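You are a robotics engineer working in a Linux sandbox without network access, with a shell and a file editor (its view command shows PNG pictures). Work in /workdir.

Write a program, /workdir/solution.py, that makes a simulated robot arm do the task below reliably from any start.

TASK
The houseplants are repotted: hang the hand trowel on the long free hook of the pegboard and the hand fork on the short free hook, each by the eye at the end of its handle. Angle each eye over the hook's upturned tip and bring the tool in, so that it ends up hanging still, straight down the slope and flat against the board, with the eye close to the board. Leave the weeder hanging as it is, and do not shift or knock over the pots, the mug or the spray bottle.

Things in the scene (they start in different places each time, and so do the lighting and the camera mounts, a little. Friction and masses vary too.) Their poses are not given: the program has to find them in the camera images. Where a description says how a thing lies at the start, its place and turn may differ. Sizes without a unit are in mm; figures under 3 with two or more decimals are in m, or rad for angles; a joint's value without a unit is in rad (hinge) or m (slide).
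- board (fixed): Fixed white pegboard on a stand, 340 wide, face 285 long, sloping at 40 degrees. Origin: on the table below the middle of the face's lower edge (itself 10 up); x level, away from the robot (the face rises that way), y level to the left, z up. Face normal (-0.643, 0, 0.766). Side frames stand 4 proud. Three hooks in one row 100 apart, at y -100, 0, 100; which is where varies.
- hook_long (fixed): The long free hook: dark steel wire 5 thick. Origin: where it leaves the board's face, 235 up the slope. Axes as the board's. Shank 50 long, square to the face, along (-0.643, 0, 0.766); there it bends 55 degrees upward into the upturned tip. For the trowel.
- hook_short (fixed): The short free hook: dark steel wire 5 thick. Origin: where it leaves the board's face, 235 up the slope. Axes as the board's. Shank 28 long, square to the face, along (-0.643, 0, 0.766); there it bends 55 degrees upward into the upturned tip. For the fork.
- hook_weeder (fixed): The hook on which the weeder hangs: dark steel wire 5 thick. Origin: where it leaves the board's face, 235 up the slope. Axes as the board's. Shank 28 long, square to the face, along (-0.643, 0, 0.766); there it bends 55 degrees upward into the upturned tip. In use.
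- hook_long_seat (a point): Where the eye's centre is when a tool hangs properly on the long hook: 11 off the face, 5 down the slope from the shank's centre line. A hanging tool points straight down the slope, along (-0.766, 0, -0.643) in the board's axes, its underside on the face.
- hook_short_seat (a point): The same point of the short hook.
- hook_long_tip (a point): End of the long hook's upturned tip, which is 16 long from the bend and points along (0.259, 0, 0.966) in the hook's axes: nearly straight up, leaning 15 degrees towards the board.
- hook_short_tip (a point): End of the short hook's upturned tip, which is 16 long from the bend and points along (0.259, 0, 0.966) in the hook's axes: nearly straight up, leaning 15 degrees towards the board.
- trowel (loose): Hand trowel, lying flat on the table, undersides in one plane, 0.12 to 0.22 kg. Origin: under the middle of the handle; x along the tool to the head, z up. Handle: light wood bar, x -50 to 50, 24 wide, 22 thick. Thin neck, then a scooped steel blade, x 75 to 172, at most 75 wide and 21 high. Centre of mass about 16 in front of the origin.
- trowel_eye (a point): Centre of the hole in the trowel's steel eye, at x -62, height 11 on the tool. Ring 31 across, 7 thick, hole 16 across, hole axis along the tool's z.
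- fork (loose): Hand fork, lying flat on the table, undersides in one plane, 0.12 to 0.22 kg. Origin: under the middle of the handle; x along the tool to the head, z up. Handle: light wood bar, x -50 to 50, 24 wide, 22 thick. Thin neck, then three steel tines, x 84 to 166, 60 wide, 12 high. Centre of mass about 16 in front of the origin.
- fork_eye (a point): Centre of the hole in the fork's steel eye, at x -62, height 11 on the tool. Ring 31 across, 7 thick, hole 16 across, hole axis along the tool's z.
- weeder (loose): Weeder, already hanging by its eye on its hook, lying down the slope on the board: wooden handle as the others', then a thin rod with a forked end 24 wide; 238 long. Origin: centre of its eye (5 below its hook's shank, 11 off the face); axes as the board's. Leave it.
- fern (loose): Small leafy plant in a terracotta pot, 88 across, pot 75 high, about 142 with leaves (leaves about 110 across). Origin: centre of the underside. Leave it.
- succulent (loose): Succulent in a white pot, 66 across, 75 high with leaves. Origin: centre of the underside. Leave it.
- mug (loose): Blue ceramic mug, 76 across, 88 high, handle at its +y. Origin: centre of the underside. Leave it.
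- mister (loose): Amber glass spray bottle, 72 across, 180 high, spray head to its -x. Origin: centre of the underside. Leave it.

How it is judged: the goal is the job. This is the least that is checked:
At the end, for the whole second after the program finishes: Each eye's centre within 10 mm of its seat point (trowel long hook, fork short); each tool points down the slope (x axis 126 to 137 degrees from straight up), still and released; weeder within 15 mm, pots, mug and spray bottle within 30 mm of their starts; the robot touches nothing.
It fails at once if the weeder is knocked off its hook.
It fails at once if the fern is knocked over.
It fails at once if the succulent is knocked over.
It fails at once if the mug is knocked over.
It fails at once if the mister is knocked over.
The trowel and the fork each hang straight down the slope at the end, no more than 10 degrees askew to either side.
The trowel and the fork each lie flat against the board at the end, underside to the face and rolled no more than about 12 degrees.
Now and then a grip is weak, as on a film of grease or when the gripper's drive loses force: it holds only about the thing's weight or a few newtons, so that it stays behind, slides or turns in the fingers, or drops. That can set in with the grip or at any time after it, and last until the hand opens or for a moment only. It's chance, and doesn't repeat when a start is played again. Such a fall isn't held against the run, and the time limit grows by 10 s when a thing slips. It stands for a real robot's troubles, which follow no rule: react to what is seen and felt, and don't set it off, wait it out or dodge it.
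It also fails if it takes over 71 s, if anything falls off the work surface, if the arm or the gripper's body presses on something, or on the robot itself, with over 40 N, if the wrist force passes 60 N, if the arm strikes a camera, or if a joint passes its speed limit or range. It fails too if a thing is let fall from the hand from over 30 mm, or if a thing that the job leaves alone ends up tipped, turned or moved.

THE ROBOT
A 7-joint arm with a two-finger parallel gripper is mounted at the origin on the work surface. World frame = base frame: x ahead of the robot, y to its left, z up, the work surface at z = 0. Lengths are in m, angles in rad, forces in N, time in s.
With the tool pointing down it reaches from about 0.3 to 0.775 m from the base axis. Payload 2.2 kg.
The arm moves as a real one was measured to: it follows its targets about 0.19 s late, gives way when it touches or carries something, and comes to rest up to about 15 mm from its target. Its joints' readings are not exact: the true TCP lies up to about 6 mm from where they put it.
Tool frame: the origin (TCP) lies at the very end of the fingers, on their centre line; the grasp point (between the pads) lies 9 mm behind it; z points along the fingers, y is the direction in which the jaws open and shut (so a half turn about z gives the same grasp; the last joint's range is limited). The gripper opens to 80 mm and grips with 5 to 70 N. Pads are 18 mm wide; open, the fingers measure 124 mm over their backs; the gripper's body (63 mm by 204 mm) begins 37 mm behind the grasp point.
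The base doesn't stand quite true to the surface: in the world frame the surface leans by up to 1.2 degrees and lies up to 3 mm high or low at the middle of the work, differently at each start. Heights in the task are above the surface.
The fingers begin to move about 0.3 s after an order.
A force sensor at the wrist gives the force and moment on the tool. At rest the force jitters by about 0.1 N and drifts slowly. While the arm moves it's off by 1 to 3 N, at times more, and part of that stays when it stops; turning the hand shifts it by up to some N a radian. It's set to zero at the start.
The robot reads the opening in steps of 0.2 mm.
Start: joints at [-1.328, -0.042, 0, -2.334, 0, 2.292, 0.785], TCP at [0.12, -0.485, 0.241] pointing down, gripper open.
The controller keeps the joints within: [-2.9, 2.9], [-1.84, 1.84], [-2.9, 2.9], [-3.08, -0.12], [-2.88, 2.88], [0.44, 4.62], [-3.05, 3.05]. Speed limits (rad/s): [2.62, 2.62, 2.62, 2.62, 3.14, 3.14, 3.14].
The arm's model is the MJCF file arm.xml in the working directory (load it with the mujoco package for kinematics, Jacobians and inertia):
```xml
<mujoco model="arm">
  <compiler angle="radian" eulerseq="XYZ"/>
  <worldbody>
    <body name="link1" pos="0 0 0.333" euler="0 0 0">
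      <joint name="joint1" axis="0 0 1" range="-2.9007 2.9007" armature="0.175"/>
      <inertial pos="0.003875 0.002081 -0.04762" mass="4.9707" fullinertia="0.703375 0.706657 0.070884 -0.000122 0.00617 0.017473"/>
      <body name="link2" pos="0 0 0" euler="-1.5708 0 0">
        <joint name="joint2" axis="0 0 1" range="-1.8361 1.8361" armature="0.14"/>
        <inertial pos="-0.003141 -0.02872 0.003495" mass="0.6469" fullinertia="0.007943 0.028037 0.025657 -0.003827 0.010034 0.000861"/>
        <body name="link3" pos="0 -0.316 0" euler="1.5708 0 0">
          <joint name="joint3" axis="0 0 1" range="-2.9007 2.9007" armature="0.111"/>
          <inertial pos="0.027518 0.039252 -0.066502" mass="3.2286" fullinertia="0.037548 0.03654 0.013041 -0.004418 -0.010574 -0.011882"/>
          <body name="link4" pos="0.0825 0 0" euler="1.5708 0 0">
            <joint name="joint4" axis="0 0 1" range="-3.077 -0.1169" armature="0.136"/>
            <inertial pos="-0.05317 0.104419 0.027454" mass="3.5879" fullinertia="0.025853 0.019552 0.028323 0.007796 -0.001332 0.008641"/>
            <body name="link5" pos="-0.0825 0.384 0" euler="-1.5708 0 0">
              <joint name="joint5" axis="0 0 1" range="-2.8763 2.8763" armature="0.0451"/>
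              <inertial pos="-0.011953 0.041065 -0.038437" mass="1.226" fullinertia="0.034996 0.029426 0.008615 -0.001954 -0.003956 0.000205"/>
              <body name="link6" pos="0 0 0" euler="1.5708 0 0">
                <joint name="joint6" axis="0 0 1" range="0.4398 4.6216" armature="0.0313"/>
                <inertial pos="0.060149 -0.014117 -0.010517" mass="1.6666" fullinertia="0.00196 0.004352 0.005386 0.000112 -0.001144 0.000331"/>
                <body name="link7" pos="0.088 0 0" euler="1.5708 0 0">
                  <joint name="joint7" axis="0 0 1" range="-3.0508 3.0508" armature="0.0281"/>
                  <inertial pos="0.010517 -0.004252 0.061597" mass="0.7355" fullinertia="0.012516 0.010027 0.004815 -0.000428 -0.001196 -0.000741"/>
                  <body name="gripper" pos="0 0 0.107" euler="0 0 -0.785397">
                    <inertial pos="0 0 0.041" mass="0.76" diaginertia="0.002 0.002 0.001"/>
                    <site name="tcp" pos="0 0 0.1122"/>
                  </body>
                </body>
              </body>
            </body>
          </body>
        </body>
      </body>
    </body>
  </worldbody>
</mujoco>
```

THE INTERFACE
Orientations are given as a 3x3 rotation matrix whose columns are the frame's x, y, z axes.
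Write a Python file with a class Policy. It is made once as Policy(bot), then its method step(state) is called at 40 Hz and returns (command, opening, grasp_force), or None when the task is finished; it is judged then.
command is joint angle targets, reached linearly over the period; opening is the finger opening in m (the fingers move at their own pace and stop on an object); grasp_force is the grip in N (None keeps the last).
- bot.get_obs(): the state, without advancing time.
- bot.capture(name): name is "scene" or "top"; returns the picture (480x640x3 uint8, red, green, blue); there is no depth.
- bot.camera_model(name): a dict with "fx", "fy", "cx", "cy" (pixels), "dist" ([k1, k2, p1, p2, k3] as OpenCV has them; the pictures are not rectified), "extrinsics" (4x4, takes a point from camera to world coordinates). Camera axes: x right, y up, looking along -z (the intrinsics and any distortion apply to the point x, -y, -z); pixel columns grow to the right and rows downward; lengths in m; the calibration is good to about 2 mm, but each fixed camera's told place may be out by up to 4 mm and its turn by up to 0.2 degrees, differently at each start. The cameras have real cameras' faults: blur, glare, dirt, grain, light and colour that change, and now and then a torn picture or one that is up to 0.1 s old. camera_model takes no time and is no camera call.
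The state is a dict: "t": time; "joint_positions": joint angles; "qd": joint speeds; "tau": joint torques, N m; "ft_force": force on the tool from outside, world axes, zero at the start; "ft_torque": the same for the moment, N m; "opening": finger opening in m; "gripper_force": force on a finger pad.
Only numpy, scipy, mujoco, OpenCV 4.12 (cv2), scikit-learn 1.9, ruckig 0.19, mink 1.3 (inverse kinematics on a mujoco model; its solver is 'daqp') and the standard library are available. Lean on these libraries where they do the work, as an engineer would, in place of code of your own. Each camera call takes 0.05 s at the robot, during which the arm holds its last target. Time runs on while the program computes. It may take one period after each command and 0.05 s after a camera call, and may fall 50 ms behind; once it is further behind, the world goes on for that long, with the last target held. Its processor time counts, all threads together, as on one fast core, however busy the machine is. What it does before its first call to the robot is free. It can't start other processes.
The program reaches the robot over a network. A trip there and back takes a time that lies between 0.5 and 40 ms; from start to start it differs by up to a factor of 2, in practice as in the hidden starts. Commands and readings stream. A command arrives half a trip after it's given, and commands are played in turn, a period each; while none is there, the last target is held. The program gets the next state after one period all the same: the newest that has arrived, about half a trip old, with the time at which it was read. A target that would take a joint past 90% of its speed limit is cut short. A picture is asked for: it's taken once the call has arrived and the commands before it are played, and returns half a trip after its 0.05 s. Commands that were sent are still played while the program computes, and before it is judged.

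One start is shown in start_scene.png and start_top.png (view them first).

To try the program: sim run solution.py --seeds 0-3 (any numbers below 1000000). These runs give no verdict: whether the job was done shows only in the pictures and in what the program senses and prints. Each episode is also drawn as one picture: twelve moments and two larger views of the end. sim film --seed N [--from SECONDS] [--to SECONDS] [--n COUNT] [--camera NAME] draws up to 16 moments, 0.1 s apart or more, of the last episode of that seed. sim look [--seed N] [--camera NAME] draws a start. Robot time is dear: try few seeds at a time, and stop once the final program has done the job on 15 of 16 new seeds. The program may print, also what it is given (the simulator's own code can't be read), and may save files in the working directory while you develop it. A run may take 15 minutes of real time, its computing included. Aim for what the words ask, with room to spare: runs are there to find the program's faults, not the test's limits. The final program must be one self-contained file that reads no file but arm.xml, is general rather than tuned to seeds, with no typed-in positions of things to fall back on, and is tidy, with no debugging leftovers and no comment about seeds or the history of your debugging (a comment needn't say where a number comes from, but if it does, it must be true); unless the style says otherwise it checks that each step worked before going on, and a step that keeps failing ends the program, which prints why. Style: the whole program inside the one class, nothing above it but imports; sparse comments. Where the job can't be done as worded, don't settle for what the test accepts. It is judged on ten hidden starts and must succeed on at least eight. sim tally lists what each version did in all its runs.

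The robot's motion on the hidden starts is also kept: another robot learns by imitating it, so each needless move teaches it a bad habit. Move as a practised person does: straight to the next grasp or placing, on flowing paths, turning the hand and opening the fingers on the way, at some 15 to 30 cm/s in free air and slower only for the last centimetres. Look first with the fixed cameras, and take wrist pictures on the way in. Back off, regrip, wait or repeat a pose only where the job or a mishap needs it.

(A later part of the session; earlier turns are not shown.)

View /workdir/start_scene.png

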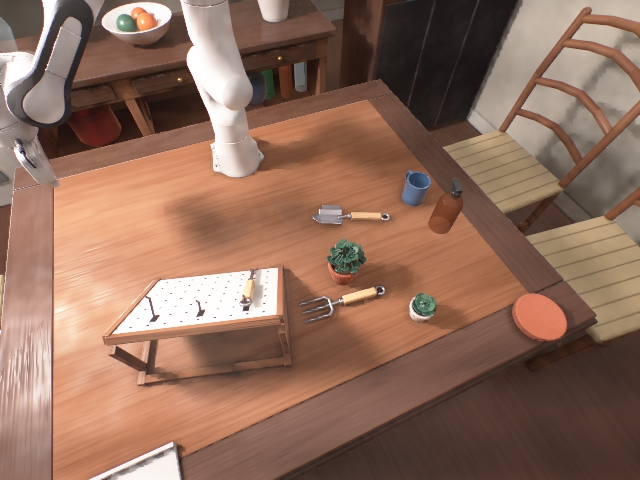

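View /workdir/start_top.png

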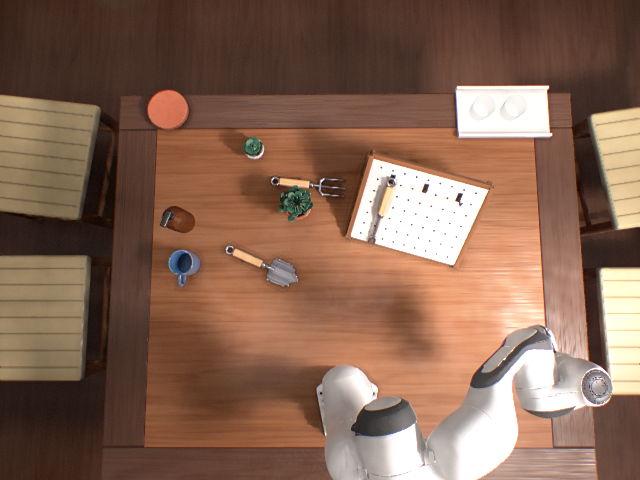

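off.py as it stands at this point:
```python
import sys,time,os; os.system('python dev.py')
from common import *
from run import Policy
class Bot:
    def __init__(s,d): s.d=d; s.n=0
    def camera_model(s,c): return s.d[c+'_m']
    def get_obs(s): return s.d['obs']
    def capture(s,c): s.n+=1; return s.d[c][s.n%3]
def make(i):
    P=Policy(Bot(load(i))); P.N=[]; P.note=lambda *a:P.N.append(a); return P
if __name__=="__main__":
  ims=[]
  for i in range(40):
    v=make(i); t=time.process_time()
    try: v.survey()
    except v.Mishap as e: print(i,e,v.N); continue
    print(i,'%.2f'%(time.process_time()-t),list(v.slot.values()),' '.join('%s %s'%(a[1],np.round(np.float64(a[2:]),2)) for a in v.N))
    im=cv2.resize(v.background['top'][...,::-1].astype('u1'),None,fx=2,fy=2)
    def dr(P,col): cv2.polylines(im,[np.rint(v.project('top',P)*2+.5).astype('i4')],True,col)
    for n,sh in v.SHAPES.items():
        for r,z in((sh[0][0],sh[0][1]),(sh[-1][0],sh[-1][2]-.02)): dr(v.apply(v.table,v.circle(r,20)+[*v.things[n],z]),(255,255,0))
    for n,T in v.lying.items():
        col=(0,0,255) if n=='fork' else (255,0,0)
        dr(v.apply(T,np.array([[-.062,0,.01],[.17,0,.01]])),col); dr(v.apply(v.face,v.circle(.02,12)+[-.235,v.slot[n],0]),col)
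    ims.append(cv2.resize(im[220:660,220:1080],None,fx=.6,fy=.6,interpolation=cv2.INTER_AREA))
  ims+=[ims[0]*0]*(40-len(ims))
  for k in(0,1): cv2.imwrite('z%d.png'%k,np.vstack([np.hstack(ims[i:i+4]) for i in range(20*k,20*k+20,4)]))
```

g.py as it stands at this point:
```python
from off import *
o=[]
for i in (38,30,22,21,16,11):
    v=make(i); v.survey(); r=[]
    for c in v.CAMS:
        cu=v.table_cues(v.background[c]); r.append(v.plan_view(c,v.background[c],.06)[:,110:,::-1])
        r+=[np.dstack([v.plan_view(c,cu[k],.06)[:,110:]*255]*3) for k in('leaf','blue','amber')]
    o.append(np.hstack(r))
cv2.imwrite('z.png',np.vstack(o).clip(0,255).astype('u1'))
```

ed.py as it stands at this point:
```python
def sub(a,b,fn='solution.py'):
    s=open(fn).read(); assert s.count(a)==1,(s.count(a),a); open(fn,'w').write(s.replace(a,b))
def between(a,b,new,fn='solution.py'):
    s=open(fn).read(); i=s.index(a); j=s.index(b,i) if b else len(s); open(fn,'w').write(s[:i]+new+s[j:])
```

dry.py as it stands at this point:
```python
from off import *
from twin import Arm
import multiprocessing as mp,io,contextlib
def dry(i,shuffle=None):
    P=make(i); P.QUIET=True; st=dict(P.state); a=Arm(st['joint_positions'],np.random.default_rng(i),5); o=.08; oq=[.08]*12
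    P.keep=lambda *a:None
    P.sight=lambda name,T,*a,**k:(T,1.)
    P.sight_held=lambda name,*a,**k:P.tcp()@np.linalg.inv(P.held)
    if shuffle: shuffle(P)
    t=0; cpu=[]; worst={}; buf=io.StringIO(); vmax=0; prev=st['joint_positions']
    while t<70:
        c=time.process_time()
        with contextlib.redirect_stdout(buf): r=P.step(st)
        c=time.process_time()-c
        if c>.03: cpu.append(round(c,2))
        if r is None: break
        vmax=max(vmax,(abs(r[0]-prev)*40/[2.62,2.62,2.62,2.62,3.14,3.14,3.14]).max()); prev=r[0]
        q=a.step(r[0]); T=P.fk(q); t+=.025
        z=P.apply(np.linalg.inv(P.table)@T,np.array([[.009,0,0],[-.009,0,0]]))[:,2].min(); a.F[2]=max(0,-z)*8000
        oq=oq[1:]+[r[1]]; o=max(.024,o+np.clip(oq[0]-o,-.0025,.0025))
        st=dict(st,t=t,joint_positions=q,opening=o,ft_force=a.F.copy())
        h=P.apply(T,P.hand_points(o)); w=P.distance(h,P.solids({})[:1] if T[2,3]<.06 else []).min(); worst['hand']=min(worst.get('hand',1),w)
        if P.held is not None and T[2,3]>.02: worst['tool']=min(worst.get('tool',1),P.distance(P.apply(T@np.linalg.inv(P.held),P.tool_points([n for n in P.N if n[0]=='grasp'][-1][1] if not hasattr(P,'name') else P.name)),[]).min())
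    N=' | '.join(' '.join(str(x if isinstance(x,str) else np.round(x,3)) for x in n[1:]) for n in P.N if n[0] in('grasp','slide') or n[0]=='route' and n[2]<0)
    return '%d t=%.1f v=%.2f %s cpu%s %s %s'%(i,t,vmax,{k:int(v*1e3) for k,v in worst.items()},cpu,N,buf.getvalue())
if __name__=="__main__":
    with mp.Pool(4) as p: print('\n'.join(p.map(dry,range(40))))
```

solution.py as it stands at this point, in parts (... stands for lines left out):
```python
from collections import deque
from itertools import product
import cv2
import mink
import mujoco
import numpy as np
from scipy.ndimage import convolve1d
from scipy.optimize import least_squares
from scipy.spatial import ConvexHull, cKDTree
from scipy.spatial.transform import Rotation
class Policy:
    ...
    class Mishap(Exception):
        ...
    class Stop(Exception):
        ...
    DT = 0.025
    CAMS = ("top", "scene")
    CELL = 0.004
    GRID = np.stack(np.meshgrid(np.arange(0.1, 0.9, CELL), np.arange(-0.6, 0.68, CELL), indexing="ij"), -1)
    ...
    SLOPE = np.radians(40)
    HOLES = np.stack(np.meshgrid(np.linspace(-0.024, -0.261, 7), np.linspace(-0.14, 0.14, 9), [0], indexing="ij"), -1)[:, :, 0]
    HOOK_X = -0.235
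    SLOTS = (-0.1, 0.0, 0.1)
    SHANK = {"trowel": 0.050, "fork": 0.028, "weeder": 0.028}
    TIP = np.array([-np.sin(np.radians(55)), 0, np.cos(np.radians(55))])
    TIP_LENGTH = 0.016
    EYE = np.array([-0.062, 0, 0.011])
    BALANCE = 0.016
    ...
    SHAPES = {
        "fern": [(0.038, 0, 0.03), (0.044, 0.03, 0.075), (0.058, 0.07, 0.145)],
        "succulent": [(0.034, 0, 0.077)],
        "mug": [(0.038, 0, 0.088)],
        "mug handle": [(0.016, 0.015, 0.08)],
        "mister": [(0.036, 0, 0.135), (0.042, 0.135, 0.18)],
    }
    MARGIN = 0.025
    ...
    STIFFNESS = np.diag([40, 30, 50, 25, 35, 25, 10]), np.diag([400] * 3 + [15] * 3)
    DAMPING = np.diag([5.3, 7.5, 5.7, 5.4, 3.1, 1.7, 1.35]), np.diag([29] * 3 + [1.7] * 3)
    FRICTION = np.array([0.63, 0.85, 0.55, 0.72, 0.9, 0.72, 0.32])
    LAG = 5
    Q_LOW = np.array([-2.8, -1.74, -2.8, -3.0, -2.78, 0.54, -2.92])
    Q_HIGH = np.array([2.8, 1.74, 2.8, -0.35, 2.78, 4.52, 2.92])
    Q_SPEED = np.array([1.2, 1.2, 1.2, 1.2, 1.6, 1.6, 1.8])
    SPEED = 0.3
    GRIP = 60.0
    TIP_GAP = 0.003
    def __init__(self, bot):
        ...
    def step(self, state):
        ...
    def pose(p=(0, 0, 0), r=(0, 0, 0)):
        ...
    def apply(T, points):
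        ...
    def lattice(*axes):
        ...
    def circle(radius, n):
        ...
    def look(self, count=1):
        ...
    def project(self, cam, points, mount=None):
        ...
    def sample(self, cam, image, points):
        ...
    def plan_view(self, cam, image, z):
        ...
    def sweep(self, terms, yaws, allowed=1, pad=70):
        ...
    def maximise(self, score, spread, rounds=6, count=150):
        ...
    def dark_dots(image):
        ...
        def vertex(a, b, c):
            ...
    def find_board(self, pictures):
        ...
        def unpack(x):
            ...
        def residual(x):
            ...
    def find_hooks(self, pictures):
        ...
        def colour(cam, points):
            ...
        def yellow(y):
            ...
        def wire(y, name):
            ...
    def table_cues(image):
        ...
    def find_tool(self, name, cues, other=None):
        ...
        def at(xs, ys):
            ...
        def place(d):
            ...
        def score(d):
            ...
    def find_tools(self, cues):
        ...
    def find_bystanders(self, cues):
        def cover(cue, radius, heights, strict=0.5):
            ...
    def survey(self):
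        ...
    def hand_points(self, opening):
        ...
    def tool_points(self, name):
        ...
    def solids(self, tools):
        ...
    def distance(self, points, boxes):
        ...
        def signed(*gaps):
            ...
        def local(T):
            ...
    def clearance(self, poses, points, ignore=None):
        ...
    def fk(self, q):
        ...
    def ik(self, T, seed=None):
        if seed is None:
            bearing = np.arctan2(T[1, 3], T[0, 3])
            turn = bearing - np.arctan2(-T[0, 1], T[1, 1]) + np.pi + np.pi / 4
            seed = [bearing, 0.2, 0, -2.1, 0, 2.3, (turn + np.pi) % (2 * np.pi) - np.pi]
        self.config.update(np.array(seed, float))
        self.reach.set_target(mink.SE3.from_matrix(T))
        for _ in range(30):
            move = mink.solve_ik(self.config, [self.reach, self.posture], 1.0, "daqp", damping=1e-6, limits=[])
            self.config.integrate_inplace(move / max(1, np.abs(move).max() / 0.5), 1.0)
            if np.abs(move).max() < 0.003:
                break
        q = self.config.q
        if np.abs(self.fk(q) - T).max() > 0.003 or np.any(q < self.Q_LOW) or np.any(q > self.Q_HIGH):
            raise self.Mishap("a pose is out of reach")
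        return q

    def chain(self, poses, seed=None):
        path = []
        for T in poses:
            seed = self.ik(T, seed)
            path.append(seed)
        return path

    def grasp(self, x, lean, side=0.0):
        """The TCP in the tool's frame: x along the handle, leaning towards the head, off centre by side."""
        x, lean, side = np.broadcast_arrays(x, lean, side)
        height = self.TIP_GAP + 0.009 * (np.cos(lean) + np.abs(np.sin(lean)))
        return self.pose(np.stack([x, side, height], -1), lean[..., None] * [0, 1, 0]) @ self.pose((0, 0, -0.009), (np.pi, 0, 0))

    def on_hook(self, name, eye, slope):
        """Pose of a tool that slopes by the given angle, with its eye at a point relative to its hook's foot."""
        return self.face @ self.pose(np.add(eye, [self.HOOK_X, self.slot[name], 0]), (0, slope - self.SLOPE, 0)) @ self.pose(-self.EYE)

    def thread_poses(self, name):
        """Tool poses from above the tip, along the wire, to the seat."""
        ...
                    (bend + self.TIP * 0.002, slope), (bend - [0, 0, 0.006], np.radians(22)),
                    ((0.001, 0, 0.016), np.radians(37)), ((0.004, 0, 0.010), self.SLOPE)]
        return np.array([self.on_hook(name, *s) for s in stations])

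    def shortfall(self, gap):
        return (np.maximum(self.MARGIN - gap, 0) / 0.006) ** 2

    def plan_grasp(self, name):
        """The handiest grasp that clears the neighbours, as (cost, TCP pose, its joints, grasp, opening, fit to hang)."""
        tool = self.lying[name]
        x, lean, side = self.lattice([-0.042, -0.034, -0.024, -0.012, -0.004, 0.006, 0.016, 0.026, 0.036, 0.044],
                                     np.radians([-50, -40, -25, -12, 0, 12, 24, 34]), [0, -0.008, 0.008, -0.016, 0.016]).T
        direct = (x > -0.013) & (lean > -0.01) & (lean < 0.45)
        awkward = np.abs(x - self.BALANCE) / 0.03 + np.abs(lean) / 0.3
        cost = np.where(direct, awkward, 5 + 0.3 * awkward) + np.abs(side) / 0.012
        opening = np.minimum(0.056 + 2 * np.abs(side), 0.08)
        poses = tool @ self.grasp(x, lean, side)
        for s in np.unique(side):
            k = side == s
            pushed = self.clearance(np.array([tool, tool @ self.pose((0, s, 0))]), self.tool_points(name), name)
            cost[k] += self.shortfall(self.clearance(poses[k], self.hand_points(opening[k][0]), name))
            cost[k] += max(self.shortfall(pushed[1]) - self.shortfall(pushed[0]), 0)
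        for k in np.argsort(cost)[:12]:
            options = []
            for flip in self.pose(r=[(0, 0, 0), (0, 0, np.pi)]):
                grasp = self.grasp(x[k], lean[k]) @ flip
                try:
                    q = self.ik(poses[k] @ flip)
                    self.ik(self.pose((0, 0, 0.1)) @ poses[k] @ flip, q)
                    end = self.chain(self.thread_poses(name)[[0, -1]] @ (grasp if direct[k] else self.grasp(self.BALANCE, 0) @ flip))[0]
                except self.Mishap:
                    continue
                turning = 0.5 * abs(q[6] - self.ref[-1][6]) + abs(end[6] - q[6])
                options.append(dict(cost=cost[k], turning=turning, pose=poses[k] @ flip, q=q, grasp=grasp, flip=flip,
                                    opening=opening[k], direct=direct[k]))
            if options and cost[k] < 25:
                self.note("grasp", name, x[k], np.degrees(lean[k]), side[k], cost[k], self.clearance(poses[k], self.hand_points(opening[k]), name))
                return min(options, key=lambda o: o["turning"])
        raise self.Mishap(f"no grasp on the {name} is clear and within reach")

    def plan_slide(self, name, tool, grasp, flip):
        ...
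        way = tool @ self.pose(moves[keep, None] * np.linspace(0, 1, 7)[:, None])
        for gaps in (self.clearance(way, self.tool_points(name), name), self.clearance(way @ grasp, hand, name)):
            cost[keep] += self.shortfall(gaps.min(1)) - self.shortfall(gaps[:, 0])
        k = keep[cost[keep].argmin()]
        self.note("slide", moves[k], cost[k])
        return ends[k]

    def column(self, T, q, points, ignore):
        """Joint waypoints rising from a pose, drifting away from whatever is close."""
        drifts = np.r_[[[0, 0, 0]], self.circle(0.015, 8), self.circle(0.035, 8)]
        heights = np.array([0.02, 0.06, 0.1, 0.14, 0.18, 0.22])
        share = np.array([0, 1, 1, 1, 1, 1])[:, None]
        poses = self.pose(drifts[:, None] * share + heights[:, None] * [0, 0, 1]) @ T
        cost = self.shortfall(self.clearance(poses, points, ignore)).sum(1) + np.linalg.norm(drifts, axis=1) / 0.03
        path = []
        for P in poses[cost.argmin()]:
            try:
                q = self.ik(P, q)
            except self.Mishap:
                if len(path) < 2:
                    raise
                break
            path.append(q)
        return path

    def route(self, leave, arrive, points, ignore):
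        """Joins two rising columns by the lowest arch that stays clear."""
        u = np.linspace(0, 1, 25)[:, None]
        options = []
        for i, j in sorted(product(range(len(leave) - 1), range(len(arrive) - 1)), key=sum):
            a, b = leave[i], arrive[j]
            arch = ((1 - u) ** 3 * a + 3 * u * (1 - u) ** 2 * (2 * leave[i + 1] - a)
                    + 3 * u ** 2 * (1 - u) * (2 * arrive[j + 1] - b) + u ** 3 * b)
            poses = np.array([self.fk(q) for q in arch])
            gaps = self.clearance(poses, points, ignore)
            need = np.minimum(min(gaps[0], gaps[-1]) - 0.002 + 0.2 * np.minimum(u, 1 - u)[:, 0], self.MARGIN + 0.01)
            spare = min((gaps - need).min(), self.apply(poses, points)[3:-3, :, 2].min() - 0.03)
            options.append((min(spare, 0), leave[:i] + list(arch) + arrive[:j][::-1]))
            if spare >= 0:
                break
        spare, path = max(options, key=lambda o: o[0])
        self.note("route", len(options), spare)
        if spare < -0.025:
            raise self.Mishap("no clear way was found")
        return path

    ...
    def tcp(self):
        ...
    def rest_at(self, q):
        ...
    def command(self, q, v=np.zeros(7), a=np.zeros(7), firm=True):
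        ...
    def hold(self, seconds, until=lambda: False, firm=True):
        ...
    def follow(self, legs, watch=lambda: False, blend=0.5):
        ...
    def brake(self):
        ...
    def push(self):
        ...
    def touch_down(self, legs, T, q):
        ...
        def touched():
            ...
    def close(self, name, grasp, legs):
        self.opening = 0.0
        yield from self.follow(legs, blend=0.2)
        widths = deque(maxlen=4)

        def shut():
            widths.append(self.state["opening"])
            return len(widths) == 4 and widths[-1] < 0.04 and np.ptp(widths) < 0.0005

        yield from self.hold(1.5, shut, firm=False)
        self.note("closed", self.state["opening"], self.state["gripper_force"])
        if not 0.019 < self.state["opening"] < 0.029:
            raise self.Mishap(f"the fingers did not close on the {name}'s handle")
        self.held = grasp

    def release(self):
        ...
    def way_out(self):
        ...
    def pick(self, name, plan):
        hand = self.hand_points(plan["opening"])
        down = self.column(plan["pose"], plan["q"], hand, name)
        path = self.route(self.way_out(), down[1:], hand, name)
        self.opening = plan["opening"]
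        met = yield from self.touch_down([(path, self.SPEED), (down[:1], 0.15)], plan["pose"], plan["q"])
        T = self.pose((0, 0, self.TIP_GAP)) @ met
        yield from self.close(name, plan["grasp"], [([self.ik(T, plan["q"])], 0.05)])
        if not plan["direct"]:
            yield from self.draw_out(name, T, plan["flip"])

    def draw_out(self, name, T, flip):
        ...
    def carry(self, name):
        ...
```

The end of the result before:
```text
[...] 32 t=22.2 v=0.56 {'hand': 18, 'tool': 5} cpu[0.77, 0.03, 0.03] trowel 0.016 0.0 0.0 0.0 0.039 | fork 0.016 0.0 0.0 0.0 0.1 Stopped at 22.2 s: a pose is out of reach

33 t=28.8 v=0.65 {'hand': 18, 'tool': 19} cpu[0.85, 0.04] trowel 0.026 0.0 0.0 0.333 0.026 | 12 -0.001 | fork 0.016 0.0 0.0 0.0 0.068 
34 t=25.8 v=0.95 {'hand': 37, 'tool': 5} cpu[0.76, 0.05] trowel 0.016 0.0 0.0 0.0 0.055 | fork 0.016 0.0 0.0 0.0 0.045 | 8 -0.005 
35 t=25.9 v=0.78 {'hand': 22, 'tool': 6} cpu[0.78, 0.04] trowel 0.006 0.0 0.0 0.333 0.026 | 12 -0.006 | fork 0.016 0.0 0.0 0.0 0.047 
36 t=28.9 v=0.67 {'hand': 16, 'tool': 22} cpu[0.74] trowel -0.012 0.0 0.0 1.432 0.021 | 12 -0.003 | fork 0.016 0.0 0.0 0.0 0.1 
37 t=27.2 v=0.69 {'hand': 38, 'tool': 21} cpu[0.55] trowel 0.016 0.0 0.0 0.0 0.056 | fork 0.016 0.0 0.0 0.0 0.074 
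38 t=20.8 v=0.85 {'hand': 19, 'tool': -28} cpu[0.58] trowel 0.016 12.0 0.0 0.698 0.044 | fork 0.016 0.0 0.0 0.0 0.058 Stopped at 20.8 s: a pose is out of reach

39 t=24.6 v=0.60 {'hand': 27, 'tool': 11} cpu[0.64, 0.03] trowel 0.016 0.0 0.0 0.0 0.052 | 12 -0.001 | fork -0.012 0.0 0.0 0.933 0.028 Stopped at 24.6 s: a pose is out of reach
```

```bash
cd /workdir; cat > g.py <<'E'
from off import *
S=[]
for i in range(40):
    v=make(i); v.survey(); S.append({k:getattr(v,k) for k in('face','table','slot','things','lying')})
    for n,T in v.lying.items():
        c=v.clearance(T@v.grasp(.016,0),v.hand_points(.056),n)
        if c<.0: print(i,n,'r=%.2f'%np.hypot(*T[:2,3]),'head-vs-radial %d'%np.degrees(np.arccos(T[:2,0]@T[:2,3]/np.hypot(*T[:2,3]))),'toolclr %d'%(1e3*v.clearance(T,v.tool_points(n),n)),{k:np.rint((x-T[:2,3])@T[:2,:2]*1e3).astype(int).tolist() for k,x in v.things.items() if np.linalg.norm(x-T[:2,3])<.21})
pickle.dump(S,open('scenes.pkl','wb'))
E
python g.py
```

```text
1 trowel r=0.47 head-vs-radial 78 toolclr 31 {'fern': [28, 146]}
1 fork r=0.51 head-vs-radial 9 toolclr 22 {'fern': [-166, -114], 'mug handle': [68, 191]}
2 fork r=0.55 head-vs-radial 147 toolclr 29 {}
3 fork r=0.68 head-vs-radial 24 toolclr 42 {'mug': [1, 110], 'mug handle': [-37, 148]}
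4 trowel r=0.67 head-vs-radial 122 toolclr 33 {'mug': [110, -123], 'mister': [-22, -82], 'mug handle': [162, -108]}
5 trowel r=0.67 head-vs-radial 117 toolclr 22 {'succulent': [5, -70]}
5 fork r=0.68 head-vs-radial 112 toolclr 8 {'mug': [190, -70], 'mister': [25, -94]}
8 trowel r=0.53 head-vs-radial 40 toolclr 33 {'fern': [-1, 129], 'succulent': [122, -105]}
9 trowel r=0.66 head-vs-radial 86 toolclr 43 {'mug': [-155, -32], 'mister': [-44, 94], 'mug handle': [-191, -72]}
9 fork r=0.47 head-vs-radial 35 toolclr 42 {'fern': [56, 131]}
10 trowel r=0.66 head-vs-radial 157 toolclr 51 {'fern': [123, 165], 'mug': [17, -103], 'mug handle': [71, -104]}
11 trowel r=0.49 head-vs-radial 156 toolclr 47 {'fern': [13, -103]}
11 fork r=0.60 head-vs-radial 106 toolclr 47 {'fern': [-4, 169], 'mug': [38, -101], 'mister': [-87, -99], 'mug handle': [85, -129]}
12 trowel r=0.55 head-vs-radial 66 toolclr 18 {'fern': [40, -73]}
12 fork r=0.58 head-vs-radial 29 toolclr 33 {'mug': [54, 125], 'mug handle': [11, 158]}
14 trowel r=0.63 head-vs-radial 6 toolclr 32 {'mug': [85, 108], 'mug handle': [84, 162]}
15 trowel r=0.62 head-vs-radial 131 toolclr 50 {'mug': [65, -124], 'mister': [-125, -112], 'mug handle': [119, -120]}
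16 trowel r=0.65 head-vs-radial 158 toolclr 20 {'succulent': [-34, 67]}
17 trowel r=0.52 head-vs-radial 172 toolclr 24 {'fern': [9, -80], 'succulent': [-156, -29]}
17 fork r=0.58 head-vs-radial 169 toolclr 38 {'fern': [92, 111], 'mug': [-73, -98], 'mister': [-168, 115], 'mug handle': [-77, -152]}
18 trowel r=0.63 head-vs-radial 179 toolclr 63 {'mug': [-27, -114], 'mister': [-66, 119], 'mug handle': [-54, -161]}
19 trowel r=0.53 head-vs-radial 172 toolclr 21 {'fern': [51, -90], 'succulent': [-180, -80]}
19 fork r=0.52 head-vs-radial 173 toolclr 39 {'fern': [47, 103]}
20 trowel r=0.46 head-vs-radial 100 toolclr 39 {'fern': [-3, 95]}
20 fork r=0.65 head-vs-radial 128 toolclr 100 {}
23 trowel r=0.61 head-vs-radial 94 toolclr 23 {'fern': [-4, -78], 'mister': [-74, 154]}
26 trowel r=0.52 head-vs-radial 100 toolclr 47 {'fern': [-59, -103]}
26 fork r=0.63 head-vs-radial 67 toolclr 33 {'mister': [83, -100]}
27 fork r=0.58 head-vs-radial 93 toolclr 37 {'fern': [-54, 93]}
28 fork r=0.50 head-vs-radial 58 toolclr 32 {'fern': [83, 144]}
29 fork r=0.54 head-vs-radial 152 toolclr 21 {'fern': [77, 92], 'mug': [-145, -30], 'mug handle': [-156, -82]}
30 trowel r=0.49 head-vs-radial 18 toolclr 31 {'fern': [-58, -86]}
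30 fork r=0.57 head-vs-radial 170 toolclr 29 {}
36 trowel r=0.68 head-vs-radial 82 toolclr 33 {'fern': [-31, 192], 'succulent': [-204, -19], 'mister': [76, -106]}
```

```bash
cd /workdir; python - <<'E'
from ed import *
between('    def grasp(self, x, lean','    def on_hook','''    def grasp(self, x, lean=0.0, side=0.0, twist=0.0):
        """The TCP in the tool's frame: x along it, leaning towards the head, off centre by side, turned by twist."""
        x, lean, side, twist = np.broadcast_arrays(x, lean, side, twist)
        height = self.TIP_GAP + 0.009 * (np.cos(lean) + np.abs(np.sin(lean)))
        return (self.pose(np.stack([x, side, height], -1), twist[..., None] * [0, 0, 1])
                @ self.pose(r=lean[..., None] * [0, 1, 0]) @ self.pose((0, 0, -0.009), (np.pi, 0, 0)))

''')
between('    def plan_grasp','    def column','''    def wrist_options(self, name, pose, held):
        """The hand's two half turns for a grasp that can also reach the hook, least turning first."""
        options = []
        for flip in self.pose(r=[(0, 0, 0), (0, 0, np.pi)]):
            try:
                q = self.chain([pose @ flip, self.pose((0, 0, 0.1)) @ pose @ flip])[0]
                end = self.chain(self.thread_poses(name)[[0, -1]] @ held @ flip)[0]
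            except self.Mishap:
                continue
            options.append((0.5 * abs(q[6] - self.ref[-1][6]) + abs(end[6] - q[6]), flip, q))
        return [option[1:] for option in sorted(options, key=lambda option: option[0])]

    def plan_grasp(self, name):
        """The handiest grasp that clears the neighbours. One unfit for hanging comes with a slide into the open."""
        tool, rad = self.lying[name], np.radians
        along = [-0.04, -0.028, -0.012, -0.004, 0.006, 0.016, 0.026, 0.036, 0.044]
        x, lean, side, twist = np.r_[
            self.lattice(along, rad([-45, -30, -15, 0, 12, 24, 34]), [0, -0.008, 0.008, -0.016, 0.016], [0]),
            self.lattice(self.EYE[:1], rad([-45, -30, -15, 0]), [0], rad([-30, -15, 0, 15, 30]))].T
        direct = (x > -0.013) & (lean > -0.01) & (lean < 0.45)
        awkward = np.abs(x - self.BALANCE) / 0.03 + (np.abs(lean) + np.abs(twist)) / 0.3
        cost = np.where(direct, awkward, 4 + 0.3 * awkward + (x < -0.05)) + np.abs(side) / 0.012
        opening = np.minimum(0.056 + 2 * np.abs(side), 0.08)
        poses, body = tool @ self.grasp(x, lean, side, twist), self.tool_points(name)
        for s in np.unique(side):
            k = side == s
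            before, after = self.shortfall(self.clearance(tool @ self.pose([(0, 0, 0), (0, s, 0)]), body, name))
            cost[k] += self.shortfall(self.clearance(poses[k], self.hand_points(opening[k][0]), name)) + max(after - before, 0)

        best, spots, slides = dict(cost=22), None, 0
        for k in np.argsort(cost)[:40]:
            if cost[k] >= best["cost"]:
                break
            if not direct[k] and slides == 4:
                continue
            grasp = self.grasp(x[k], lean[k], 0, twist[k])
            for flip, q in self.wrist_options(name, poses[k], grasp if direct[k] else self.grasp(self.BALANCE)):
                plan = dict(cost=cost[k], pose=poses[k] @ flip, q=q, grasp=grasp @ flip, opening=opening[k], slide=None)
                if not direct[k]:
                    spots, slides = spots or self.open_spots(name), slides + 1
                    extra, plan["slide"] = self.plan_slide(name, spots, plan, flip)
                    plan["cost"] += extra
                if plan["cost"] < best["cost"]:
                    best = plan
                    best["note"] = (x[k], np.degrees(lean[k]), side[k], np.degrees(twist[k]), cost[k], plan["cost"], self.clearance(poses[k], self.hand_points(opening[k]), name))
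                if plan["cost"] < np.inf:
                    break
            slides = min(slides, 4)
        return best

    def open_spots(self, name):
        """Costs and moves (x, y, turn) that would leave a lying tool with room around its balance point."""
        steps = np.arange(-0.14, 0.141, 0.02)
        moves = self.lattice(steps, steps, np.radians([-40, -20, 0, 20, 40]))
        ends = self.lying[name] @ self.pose(moves * [1, 1, 0], moves * [0, 0, 1])
        low_hand = self.hand_points(0.056)
        gaps = self.clearance(ends @ self.grasp(self.BALANCE), low_hand[low_hand[:, 2] > -0.08], name)
        cost = np.linalg.norm(moves[:, :2], axis=1) / 0.1 + np.abs(moves[:, 2]) + self.shortfall(gaps)
        cost += self.shortfall(self.clearance(ends, self.tool_points(name), name) + 0.008)
        cost += 100 * (np.abs(np.linalg.norm(ends[:, :2, 3], axis=1) - 0.53) > 0.18)
        keep = np.argsort(cost)[:70]
        return cost[keep], moves[keep]

    def plan_slide(self, name, spots, plan, flip):
        """Cost of the best slide for a grasp, with the hand's poses along it and the grasp to change to."""
        cost, moves = spots
        start, regrasp = plan["pose"] @ np.linalg.inv(plan["grasp"]), self.grasp(self.BALANCE) @ flip
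        moves = moves - np.append((np.linalg.inv(self.lying[name]) @ start)[:2, 3], 0)
        moves = moves[:, None] * np.linspace(0, 1, 7)[:, None]
        ways = start @ self.pose(moves * [1, 1, 0], moves * [0, 0, 1])
        for gaps in (self.clearance(ways, self.tool_points(name), name) + 0.008,
                     self.clearance(ways @ plan["grasp"], self.hand_points(0.056), name)):
            cost = cost + self.shortfall(gaps.min(1)) - self.shortfall(gaps[:, 0]) + 0.5 * self.shortfall(gaps[:, -1])
        for k in np.argsort(cost)[:4]:
            try:
                self.chain([ways[k, -1] @ plan["grasp"], ways[k, -1] @ regrasp], plan["q"])
            except self.Mishap:
                continue
            return cost[k], (ways[k, ::2] @ plan["grasp"], regrasp)
        return np.inf, None

    def plan_pick(self):
        plans = {name: self.plan_grasp(name) for name in self.lying}
        name = min(plans, key=lambda name: plans[name]["cost"])
        if "pose" not in plans[name]:
            raise self.Mishap(f"no grasp on the {name} is clear and within reach")
        self.note("grasp", name, *plans[name]["note"])
        return name, plans[name]

''')
sub('''            need = np.minimum(min(gaps[0], gaps[-1]) - 0.002 + 0.2 * np.minimum(u, 1 - u)[:, 0], self.MARGIN + 0.01)''',
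'''            gone, left = (np.linalg.norm(poses[:, :3, 3] - end[:3, 3], axis=1) for end in poses[[0, -1]])
            need = np.minimum(np.minimum(gaps[0] + 0.15 * gone, gaps[-1] + 0.15 * left), self.MARGIN + 0.01) - 0.003''')
between('        if not plan["direct"]:','    def carry','''        if plan["slide"]:
            yield from self.draw_out(name, T[2, 3] - plan["pose"][2, 3], *plan["slide"])

    def draw_out(self, name, rise, way, regrasp):
        """Slides a hemmed-in tool into the open and shifts the grip to its balance point."""
        way, lift = self.pose((0, 0, rise)) @ way, self.pose((0, 0, 0.004))
        path = self.chain([*(lift @ way), way[-1]], self.ref[-1])
        yield from self.follow([(path[:1], 0.06), (path[1:-1], 0.15), (path[-1:], 0.05)], blend=0.4)
        self.lying[name] = way[-1] @ np.linalg.inv(self.held)
        yield from self.release()
        T = self.lying[name] @ regrasp
        path = self.chain([lift @ lift @ way[-1], lift @ lift @ T, T], self.ref[-1])
        yield from self.follow([(path[:2], 0.15), (path[2:], 0.05)], blend=0.4)
        yield from self.close(name, regrasp, [(path[2:], 0.05)])

''')
sub('if not 0.019 < self.state["opening"] < 0.029:','if not 0.019 < self.state["opening"] < 0.036:')
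sub('''            for name in ("trowel", "fork"):
                yield from self.pick(name, self.plan_grasp(name))''','''            while self.lying:
                name, plan = self.plan_pick()
                yield from self.pick(name, plan)''','tail.txt')
sub('''            raise self.Mishap("a pose is out of reach")''','''            self.note("ik", q, np.abs(self.fk(q) - T).max())
            raise self.Mishap("a pose is out of reach")''')
sub("    return '%d t=","    if 'reach' in buf.getvalue(): N+=str(P.N[-1])\n    return '%d t=",'dry.py')
E
export OMP_NUM_THREADS=1; python dry.py | grep .
```

```text
0 t=24.2 v=0.95 {'hand': 38, 'tool': 28} cpu[0.89, 0.04] trowel 0.016 0.0 0.0 0.0 0.0 0.0 0.041 | fork 0.016 0.0 0.0 0.0 0.0 0.0 0.047('ik', array([-0.20646642,  0.34781241, -0.00834359, -2.21624445,  1.14939846,
        3.35218367, -0.08985915]), np.float64(0.006842479100884091)) Stopped at 24.2 s: a pose is out of reach
1 t=26.9 v=0.77 {'hand': 14, 'tool': 58} cpu[0.91, 0.09] fork -0.062 0.0 0.0 15.0 6.042 6.442 0.026 | trowel -0.062 0.0 0.0 0.0 8.263 8.71 0.016('ik', array([-8.73487053e-02, -1.92267479e-02, -1.54112929e-08, -2.71780602e+00,
        5.73972418e-01,  3.04679977e+00, -3.05628266e+00]), np.float64(2.2337245608738954e-08)) Stopped at 26.9 s: a pose is out of reach
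2 t=26.0 v=0.84 {'hand': 13, 'tool': 6} cpu[0.83, 0.04] trowel -0.012 0.0 0.0 0.0 0.933 0.933 0.028 | fork 0.044 0.0 -0.016 0.0 4.393 4.393 0.016 | 4 -0.008 
3 t=29.1 v=0.62 {'hand': 16, 'tool': 15} cpu[0.93, 0.08] trowel 0.006 0.0 0.0 0.0 0.409 0.409 0.023 | fork -0.062 0.0 0.0 30.0 6.304 7.255 0.032 
4 t=27.5 v=0.87 {'hand': 14, 'tool': 33} cpu[0.89, 0.06] fork 0.016 0.0 0.0 0.0 0.0 0.0 0.037 | trowel -0.062 -30.0 0.0 -30.0 6.827 7.683 0.027 
5 t=35.5 v=0.59 {'hand': 24, 'tool': 26} cpu[1.11, 0.14] trowel -0.062 0.0 0.0 -30.0 6.304 7.304 0.028 | fork -0.062 0.0 0.0 -15.0 6.042 6.936 0.037 
6 t=24.3 v=0.92 {'hand': 22, 'tool': 17} cpu[0.79, 0.04] fork 0.036 0.0 0.0 0.0 0.721 0.721 0.024 | trowel -0.012 0.0 -0.008 0.0 1.6 1.6 0.025('ik', array([-1.71598706e-01,  1.41223932e-01, -1.07466504e-07, -2.47950176e+00,
        1.09860766e+00,  3.41480641e+00, -3.14093081e+00]), np.float64(5.733488328552028e-08)) Stopped at 24.3 s: a pose is out of reach
7 t=26.7 v=0.62 {'hand': 19, 'tool': 45} cpu[0.65] fork 0.016 0.0 -0.016 0.0 1.333 1.333 0.028 | trowel 0.026 12.0 0.016 0.0 2.627 2.627 0.022 
8 t=30.9 v=0.94 {'hand': 22, 'tool': 23} cpu[0.79, 0.1] fork 0.016 0.0 0.0 0.0 0.0 0.0 0.027 | trowel -0.062 0.0 0.0 30.0 6.304 7.749 0.028 
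9 t=26.3 v=0.65 {'hand': 16, 'tool': 37} cpu[1.0, 0.13] trowel 0.044 0.0 0.0 0.0 1.4 1.4 0.021 | fork -0.028 -30.0 0.0 0.0 5.004 5.575 0.024('ik', array([-5.21843925e-01,  2.01944125e-01,  2.36506372e-07, -2.44553325e+00,
        6.21774043e-01,  2.97720128e+00, -3.23863689e+00]), np.float64(7.382917166509628e-09)) Stopped at 26.3 s: a pose is out of reach
10 t=11.3 v=0.80 {'hand': 69, 'tool': 29} cpu[0.94, 0.13] fork 0.016 0.0 0.0 0.0 0.0 0.0 0.07 | trowel -0.062 0.0 0.0 -15.0 6.042 6.738 0.034 | 4 -0.028 Stopped at 11.3 s: no clear way was found
11 t=11.6 v=0.48 {'hand': 20, 'tool': 100} cpu[0.59] trowel -0.062 -15.0 0.0 -15.0 6.341 7.21 0.024('ik', array([-7.44929517e-01,  2.90266194e-01,  7.66551843e-07, -2.28643464e+00,
       -2.23169128e+00,  3.01005727e+00,  3.15808555e+00]), np.float64(2.092853850221843e-07)) Stopped at 11.6 s: a pose is out of reach
12 t=35.4 v=0.90 {'hand': 21, 'tool': 24} cpu[1.11, 0.16] fork -0.04 0.0 0.0 0.0 4.56 5.109 0.027 | trowel -0.04 -45.0 0.0 0.0 5.345 6.985 0.027 
13 t=24.8 v=0.92 {'hand': 28, 'tool': -6} cpu[0.86, 0.05] fork 0.016 0.0 0.0 0.0 0.0 0.0 0.066 | trowel -0.004 0.0 0.0 0.0 0.667 0.667 0.031 | 4 -0.004 
14 t=28.3 v=0.60 {'hand': 24, 'tool': -1} cpu[0.54, 0.05] fork 0.044 0.0 0.0 0.0 0.933 0.933 0.026 | 12 -0.016 | trowel -0.012 0.0 0.0 0.0 0.933 0.933 0.027 
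15 t=23.9 v=0.86 {'hand': 21, 'tool': 19} cpu[0.58] fork 0.016 0.0 0.0 0.0 0.0 0.0 0.05 | trowel -0.012 0.0 0.016 0.0 2.616 2.616 0.021 
16 t=23.1 v=0.62 {'hand': 18, 'tool': 22} cpu[0.92, 0.03, 0.05] fork 0.016 0.0 0.0 0.0 0.0 0.0 0.04 | trowel 0.044 12.0 0.0 0.0 2.051 2.051 0.021('ik', array([-3.06274068e-01,  3.69804754e-01,  1.20071694e-07, -2.20641039e+00,
       -3.01606451e+00,  2.85420046e+00,  3.82819672e+00]), np.float64(8.134814488691688e-10)) Stopped at 23.1 s: a pose is out of reach
17 t=15.0 v=0.64 {'hand': -2, 'tool': 31} cpu[0.7, 0.06] fork 0.006 0.0 -0.016 0.0 16.124 16.124 0.002('ik', array([-1.03649606e-01,  4.23495364e-01,  1.02600349e-07, -2.13366419e+00,
        2.06100973e+00,  2.93212724e+00, -4.62598806e+00]), np.float64(5.634036348567406e-09)) Stopped at 15.0 s: no grasp on the trowel is clear and within reach
18 t=8.0 v=0.61 {'hand': 26, 'tool': 100} cpu[0.84] fork -0.012 0.0 0.0 0.0 0.933 0.933 0.027('ik', array([-6.68396488e-01,  4.30665899e-01,  4.14966614e-07, -2.08088101e+00,
       -1.95616415e+00,  2.98040589e+00,  2.94679080e+00]), np.float64(1.9253901251126138e-08)) Stopped at 8.0 s: a pose is out of reach
19 t=26.5 v=0.59 {'hand': 24, 'tool': 40} cpu[1.32, 0.16] trowel -0.04 -30.0 0.0 0.0 5.084 6.084 0.026 | fork -0.062 0.0 0.0 15.0 6.042 6.866 0.042('ik', array([-7.93224507e-01,  2.45627795e-01, -7.61054983e-08, -2.37524541e+00,
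       -2.16251538e+00,  2.95531047e+00,  3.18814487e+00]), np.float64(4.769299510876124e-09)) Stopped at 26.5 s: a pose is out of reach
20 t=29.3 v=0.76 {'hand': 19, 'tool': 16} cpu[0.94, 0.13] fork 0.044 24.0 -0.016 0.0 3.824 3.824 0.023 | trowel -0.062 -15.0 0.0 30.0 6.725 7.75 0.023 
21 t=24.9 v=0.84 {'hand': 26, 'tool': 19} cpu[0.77, 0.03] trowel 0.016 0.0 0.0 0.0 0.0 0.0 0.027 | fork 0.016 0.0 0.0 0.0 0.0 0.0 0.046('ik', array([-2.55718534e-01,  2.79348061e-01,  2.50923646e-07, -2.29302491e+00,
        1.32729419e+00,  3.42795119e+00, -3.34517288e+00]), np.float64(1.222275941015205e-07)) Stopped at 24.9 s: a pose is out of reach
22 t=25.3 v=0.85 {'hand': 21, 'tool': 26} cpu[0.87, 0.04] trowel 0.016 0.0 0.0 0.0 0.0 0.0 0.035 | fork 0.016 0.0 0.0 0.0 0.053 0.053 0.024 
23 t=10.3 v=0.71 {'hand': 99, 'tool': 14} cpu[0.95, 0.09] fork 0.016 0.0 0.0 0.0 0.0 0.0 0.028('ik', array([ 7.27968479e-01,  7.73293269e-01, -5.95094262e-07, -1.75916353e+00,
       -2.83103762e-01,  2.33081066e+00,  3.31221688e+00]), np.float64(4.458383828787049e-09)) Stopped at 10.3 s: no grasp on the trowel is clear and within reach
24 t=26.6 v=0.95 {'hand': 46, 'tool': 24} cpu[0.62] trowel 0.016 0.0 0.0 0.0 0.0 0.0 0.049 | fork 0.016 0.0 0.0 0.0 0.0 0.0 0.1 
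25 t=29.0 v=0.92 {'hand': 20, 'tool': -1} cpu[0.85, 0.04] fork 0.016 0.0 0.0 0.0 0.192 0.192 0.022 | trowel 0.016 0.0 0.0 0.0 0.331 0.331 0.022 
26 t=26.2 v=0.83 {'hand': 21, 'tool': 31} cpu[0.82, 0.04] fork -0.012 0.0 0.0 0.0 0.933 0.933 0.027 | trowel 0.044 12.0 0.0 0.0 1.631 1.631 0.026 
27 t=9.1 v=0.63 {'hand': 20, 'tool': 21} cpu[0.86] trowel 0.036 12.0 0.0 0.0 1.365 1.365 0.025 | 12 -0.002('ik', array([ 3.35404191e-02,  7.78955600e-02, -3.13242851e-07, -2.59940198e+00,
        8.11018309e-01,  3.16995376e+00, -3.10326427e+00]), np.float64(1.3239900842343388e-08)) Stopped at 9.1 s: a pose is out of reach
28 t=8.8 v=0.60 {'hand': 75, 'tool': 21} cpu[0.69] trowel 0.016 0.0 0.0 0.0 0.0 0.0 0.064('ik', array([-6.49655985e-01,  2.04431372e-01,  1.03389218e-07, -2.40985164e+00,
        5.12528212e-01,  2.97569246e+00, -3.04966385e+00]), np.float64(3.914336688115583e-09)) Stopped at 8.8 s: a pose is out of reach
29 t=25.2 v=0.78 {'hand': 25, 'tool': 33} cpu[0.8, 0.12] trowel 0.016 0.0 0.0 0.0 0.0 0.0 0.05 | fork -0.04 0.0 0.0 0.0 4.56 5.56 0.028 | 4 -0.006('ik', array([-3.83687681e-01,  4.71191154e-01,  1.44439528e-06, -2.03231670e+00,
       -2.17876910e+00,  3.02842839e+00,  3.04706803e+00]), np.float64(3.604730036688153e-08)) Stopped at 25.2 s: a pose is out of reach
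30 t=23.4 v=0.60 {'hand': 20, 'tool': 19} cpu[0.82, 0.09] trowel 0.044 12.0 0.0 0.0 1.632 1.632 0.025 | fork -0.04 0.0 0.0 0.0 4.595 5.091 0.024('ik', array([-5.41773468e-01,  3.11949628e-01,  9.47074947e-07, -2.24548323e+00,
       -2.28248529e+00,  3.03079944e+00,  3.17667255e+00]), np.float64(3.3349858952202993e-07)) Stopped at 23.4 s: a pose is out of reach
31 t=25.4 v=0.89 {'hand': 10, 'tool': 18} cpu[0.54] fork 0.026 0.0 0.0 0.0 0.333 0.333 0.027 | 12 -0.001 | trowel 0.006 0.0 0.0 0.0 0.333 0.333 0.029 
32 t=21.4 v=0.56 {'hand': 23, 'tool': 5} cpu[0.84, 0.03] trowel 0.016 0.0 0.0 0.0 0.0 0.0 0.039 | fork 0.016 0.0 0.0 0.0 0.0 0.0 0.1('ik', array([-7.93444321e-01,  2.80119986e-01,  5.93765424e-07, -2.27618699e+00,
       -2.46333768e+00,  3.06001817e+00,  3.32425506e+00]), np.float64(2.2254839082691547e-09)) Stopped at 21.4 s: a pose is out of reach
33 t=27.5 v=0.63 {'hand': 18, 'tool': 19} cpu[0.72, 0.04] fork 0.016 0.0 0.0 0.0 0.0 0.0 0.068 | trowel 0.026 0.0 0.0 0.0 0.333 0.333 0.026 
34 t=24.9 v=0.95 {'hand': 37, 'tool': 5} cpu[0.82, 0.05] trowel 0.016 0.0 0.0 0.0 0.0 0.0 0.055 | fork 0.016 0.0 0.0 0.0 0.0 0.0 0.045 | 8 -0.002 
35 t=25.9 v=0.78 {'hand': 22, 'tool': 6} cpu[0.71] fork 0.016 0.0 0.0 0.0 0.0 0.0 0.025 | trowel 0.006 0.0 0.0 0.0 0.333 0.333 0.026 
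36 t=27.0 v=0.72 {'hand': 16, 'tool': 22} cpu[0.68] fork 0.016 0.0 0.0 0.0 0.0 0.0 0.1 | trowel -0.012 0.0 0.0 0.0 1.432 1.432 0.021 
37 t=26.6 v=0.69 {'hand': 38, 'tool': 21} cpu[0.66] trowel 0.016 0.0 0.0 0.0 0.0 0.0 0.056 | fork 0.016 0.0 0.0 0.0 0.0 0.0 0.074 
38 t=9.4 v=0.58 {'hand': 51, 'tool': 48} cpu[0.62] fork 0.016 0.0 0.0 0.0 0.0 0.0 0.027('ik', array([-5.61094487e-01,  2.57960691e-01,  5.29638239e-07, -2.30034813e+00,
       -2.52941099e+00,  3.04754118e+00,  3.37475114e+00]), np.float64(1.4300121642385477e-09)) Stopped at 9.4 s: a pose is out of reach
39 t=23.0 v=0.59 {'hand': 27, 'tool': 11} cpu[0.84, 0.04] trowel 0.016 0.0 0.0 0.0 0.0 0.0 0.052 | fork -0.012 0.0 0.0 0.0 0.933 0.933 0.028('ik', array([-6.09892060e-01,  3.61423628e-01,  4.16497588e-07, -2.18868868e+00,
       -2.02276110e+00,  2.94873836e+00,  3.05722326e+00]), np.float64(1.521930670378424e-08)) Stopped at 23.0 s: a pose is out of reach
```

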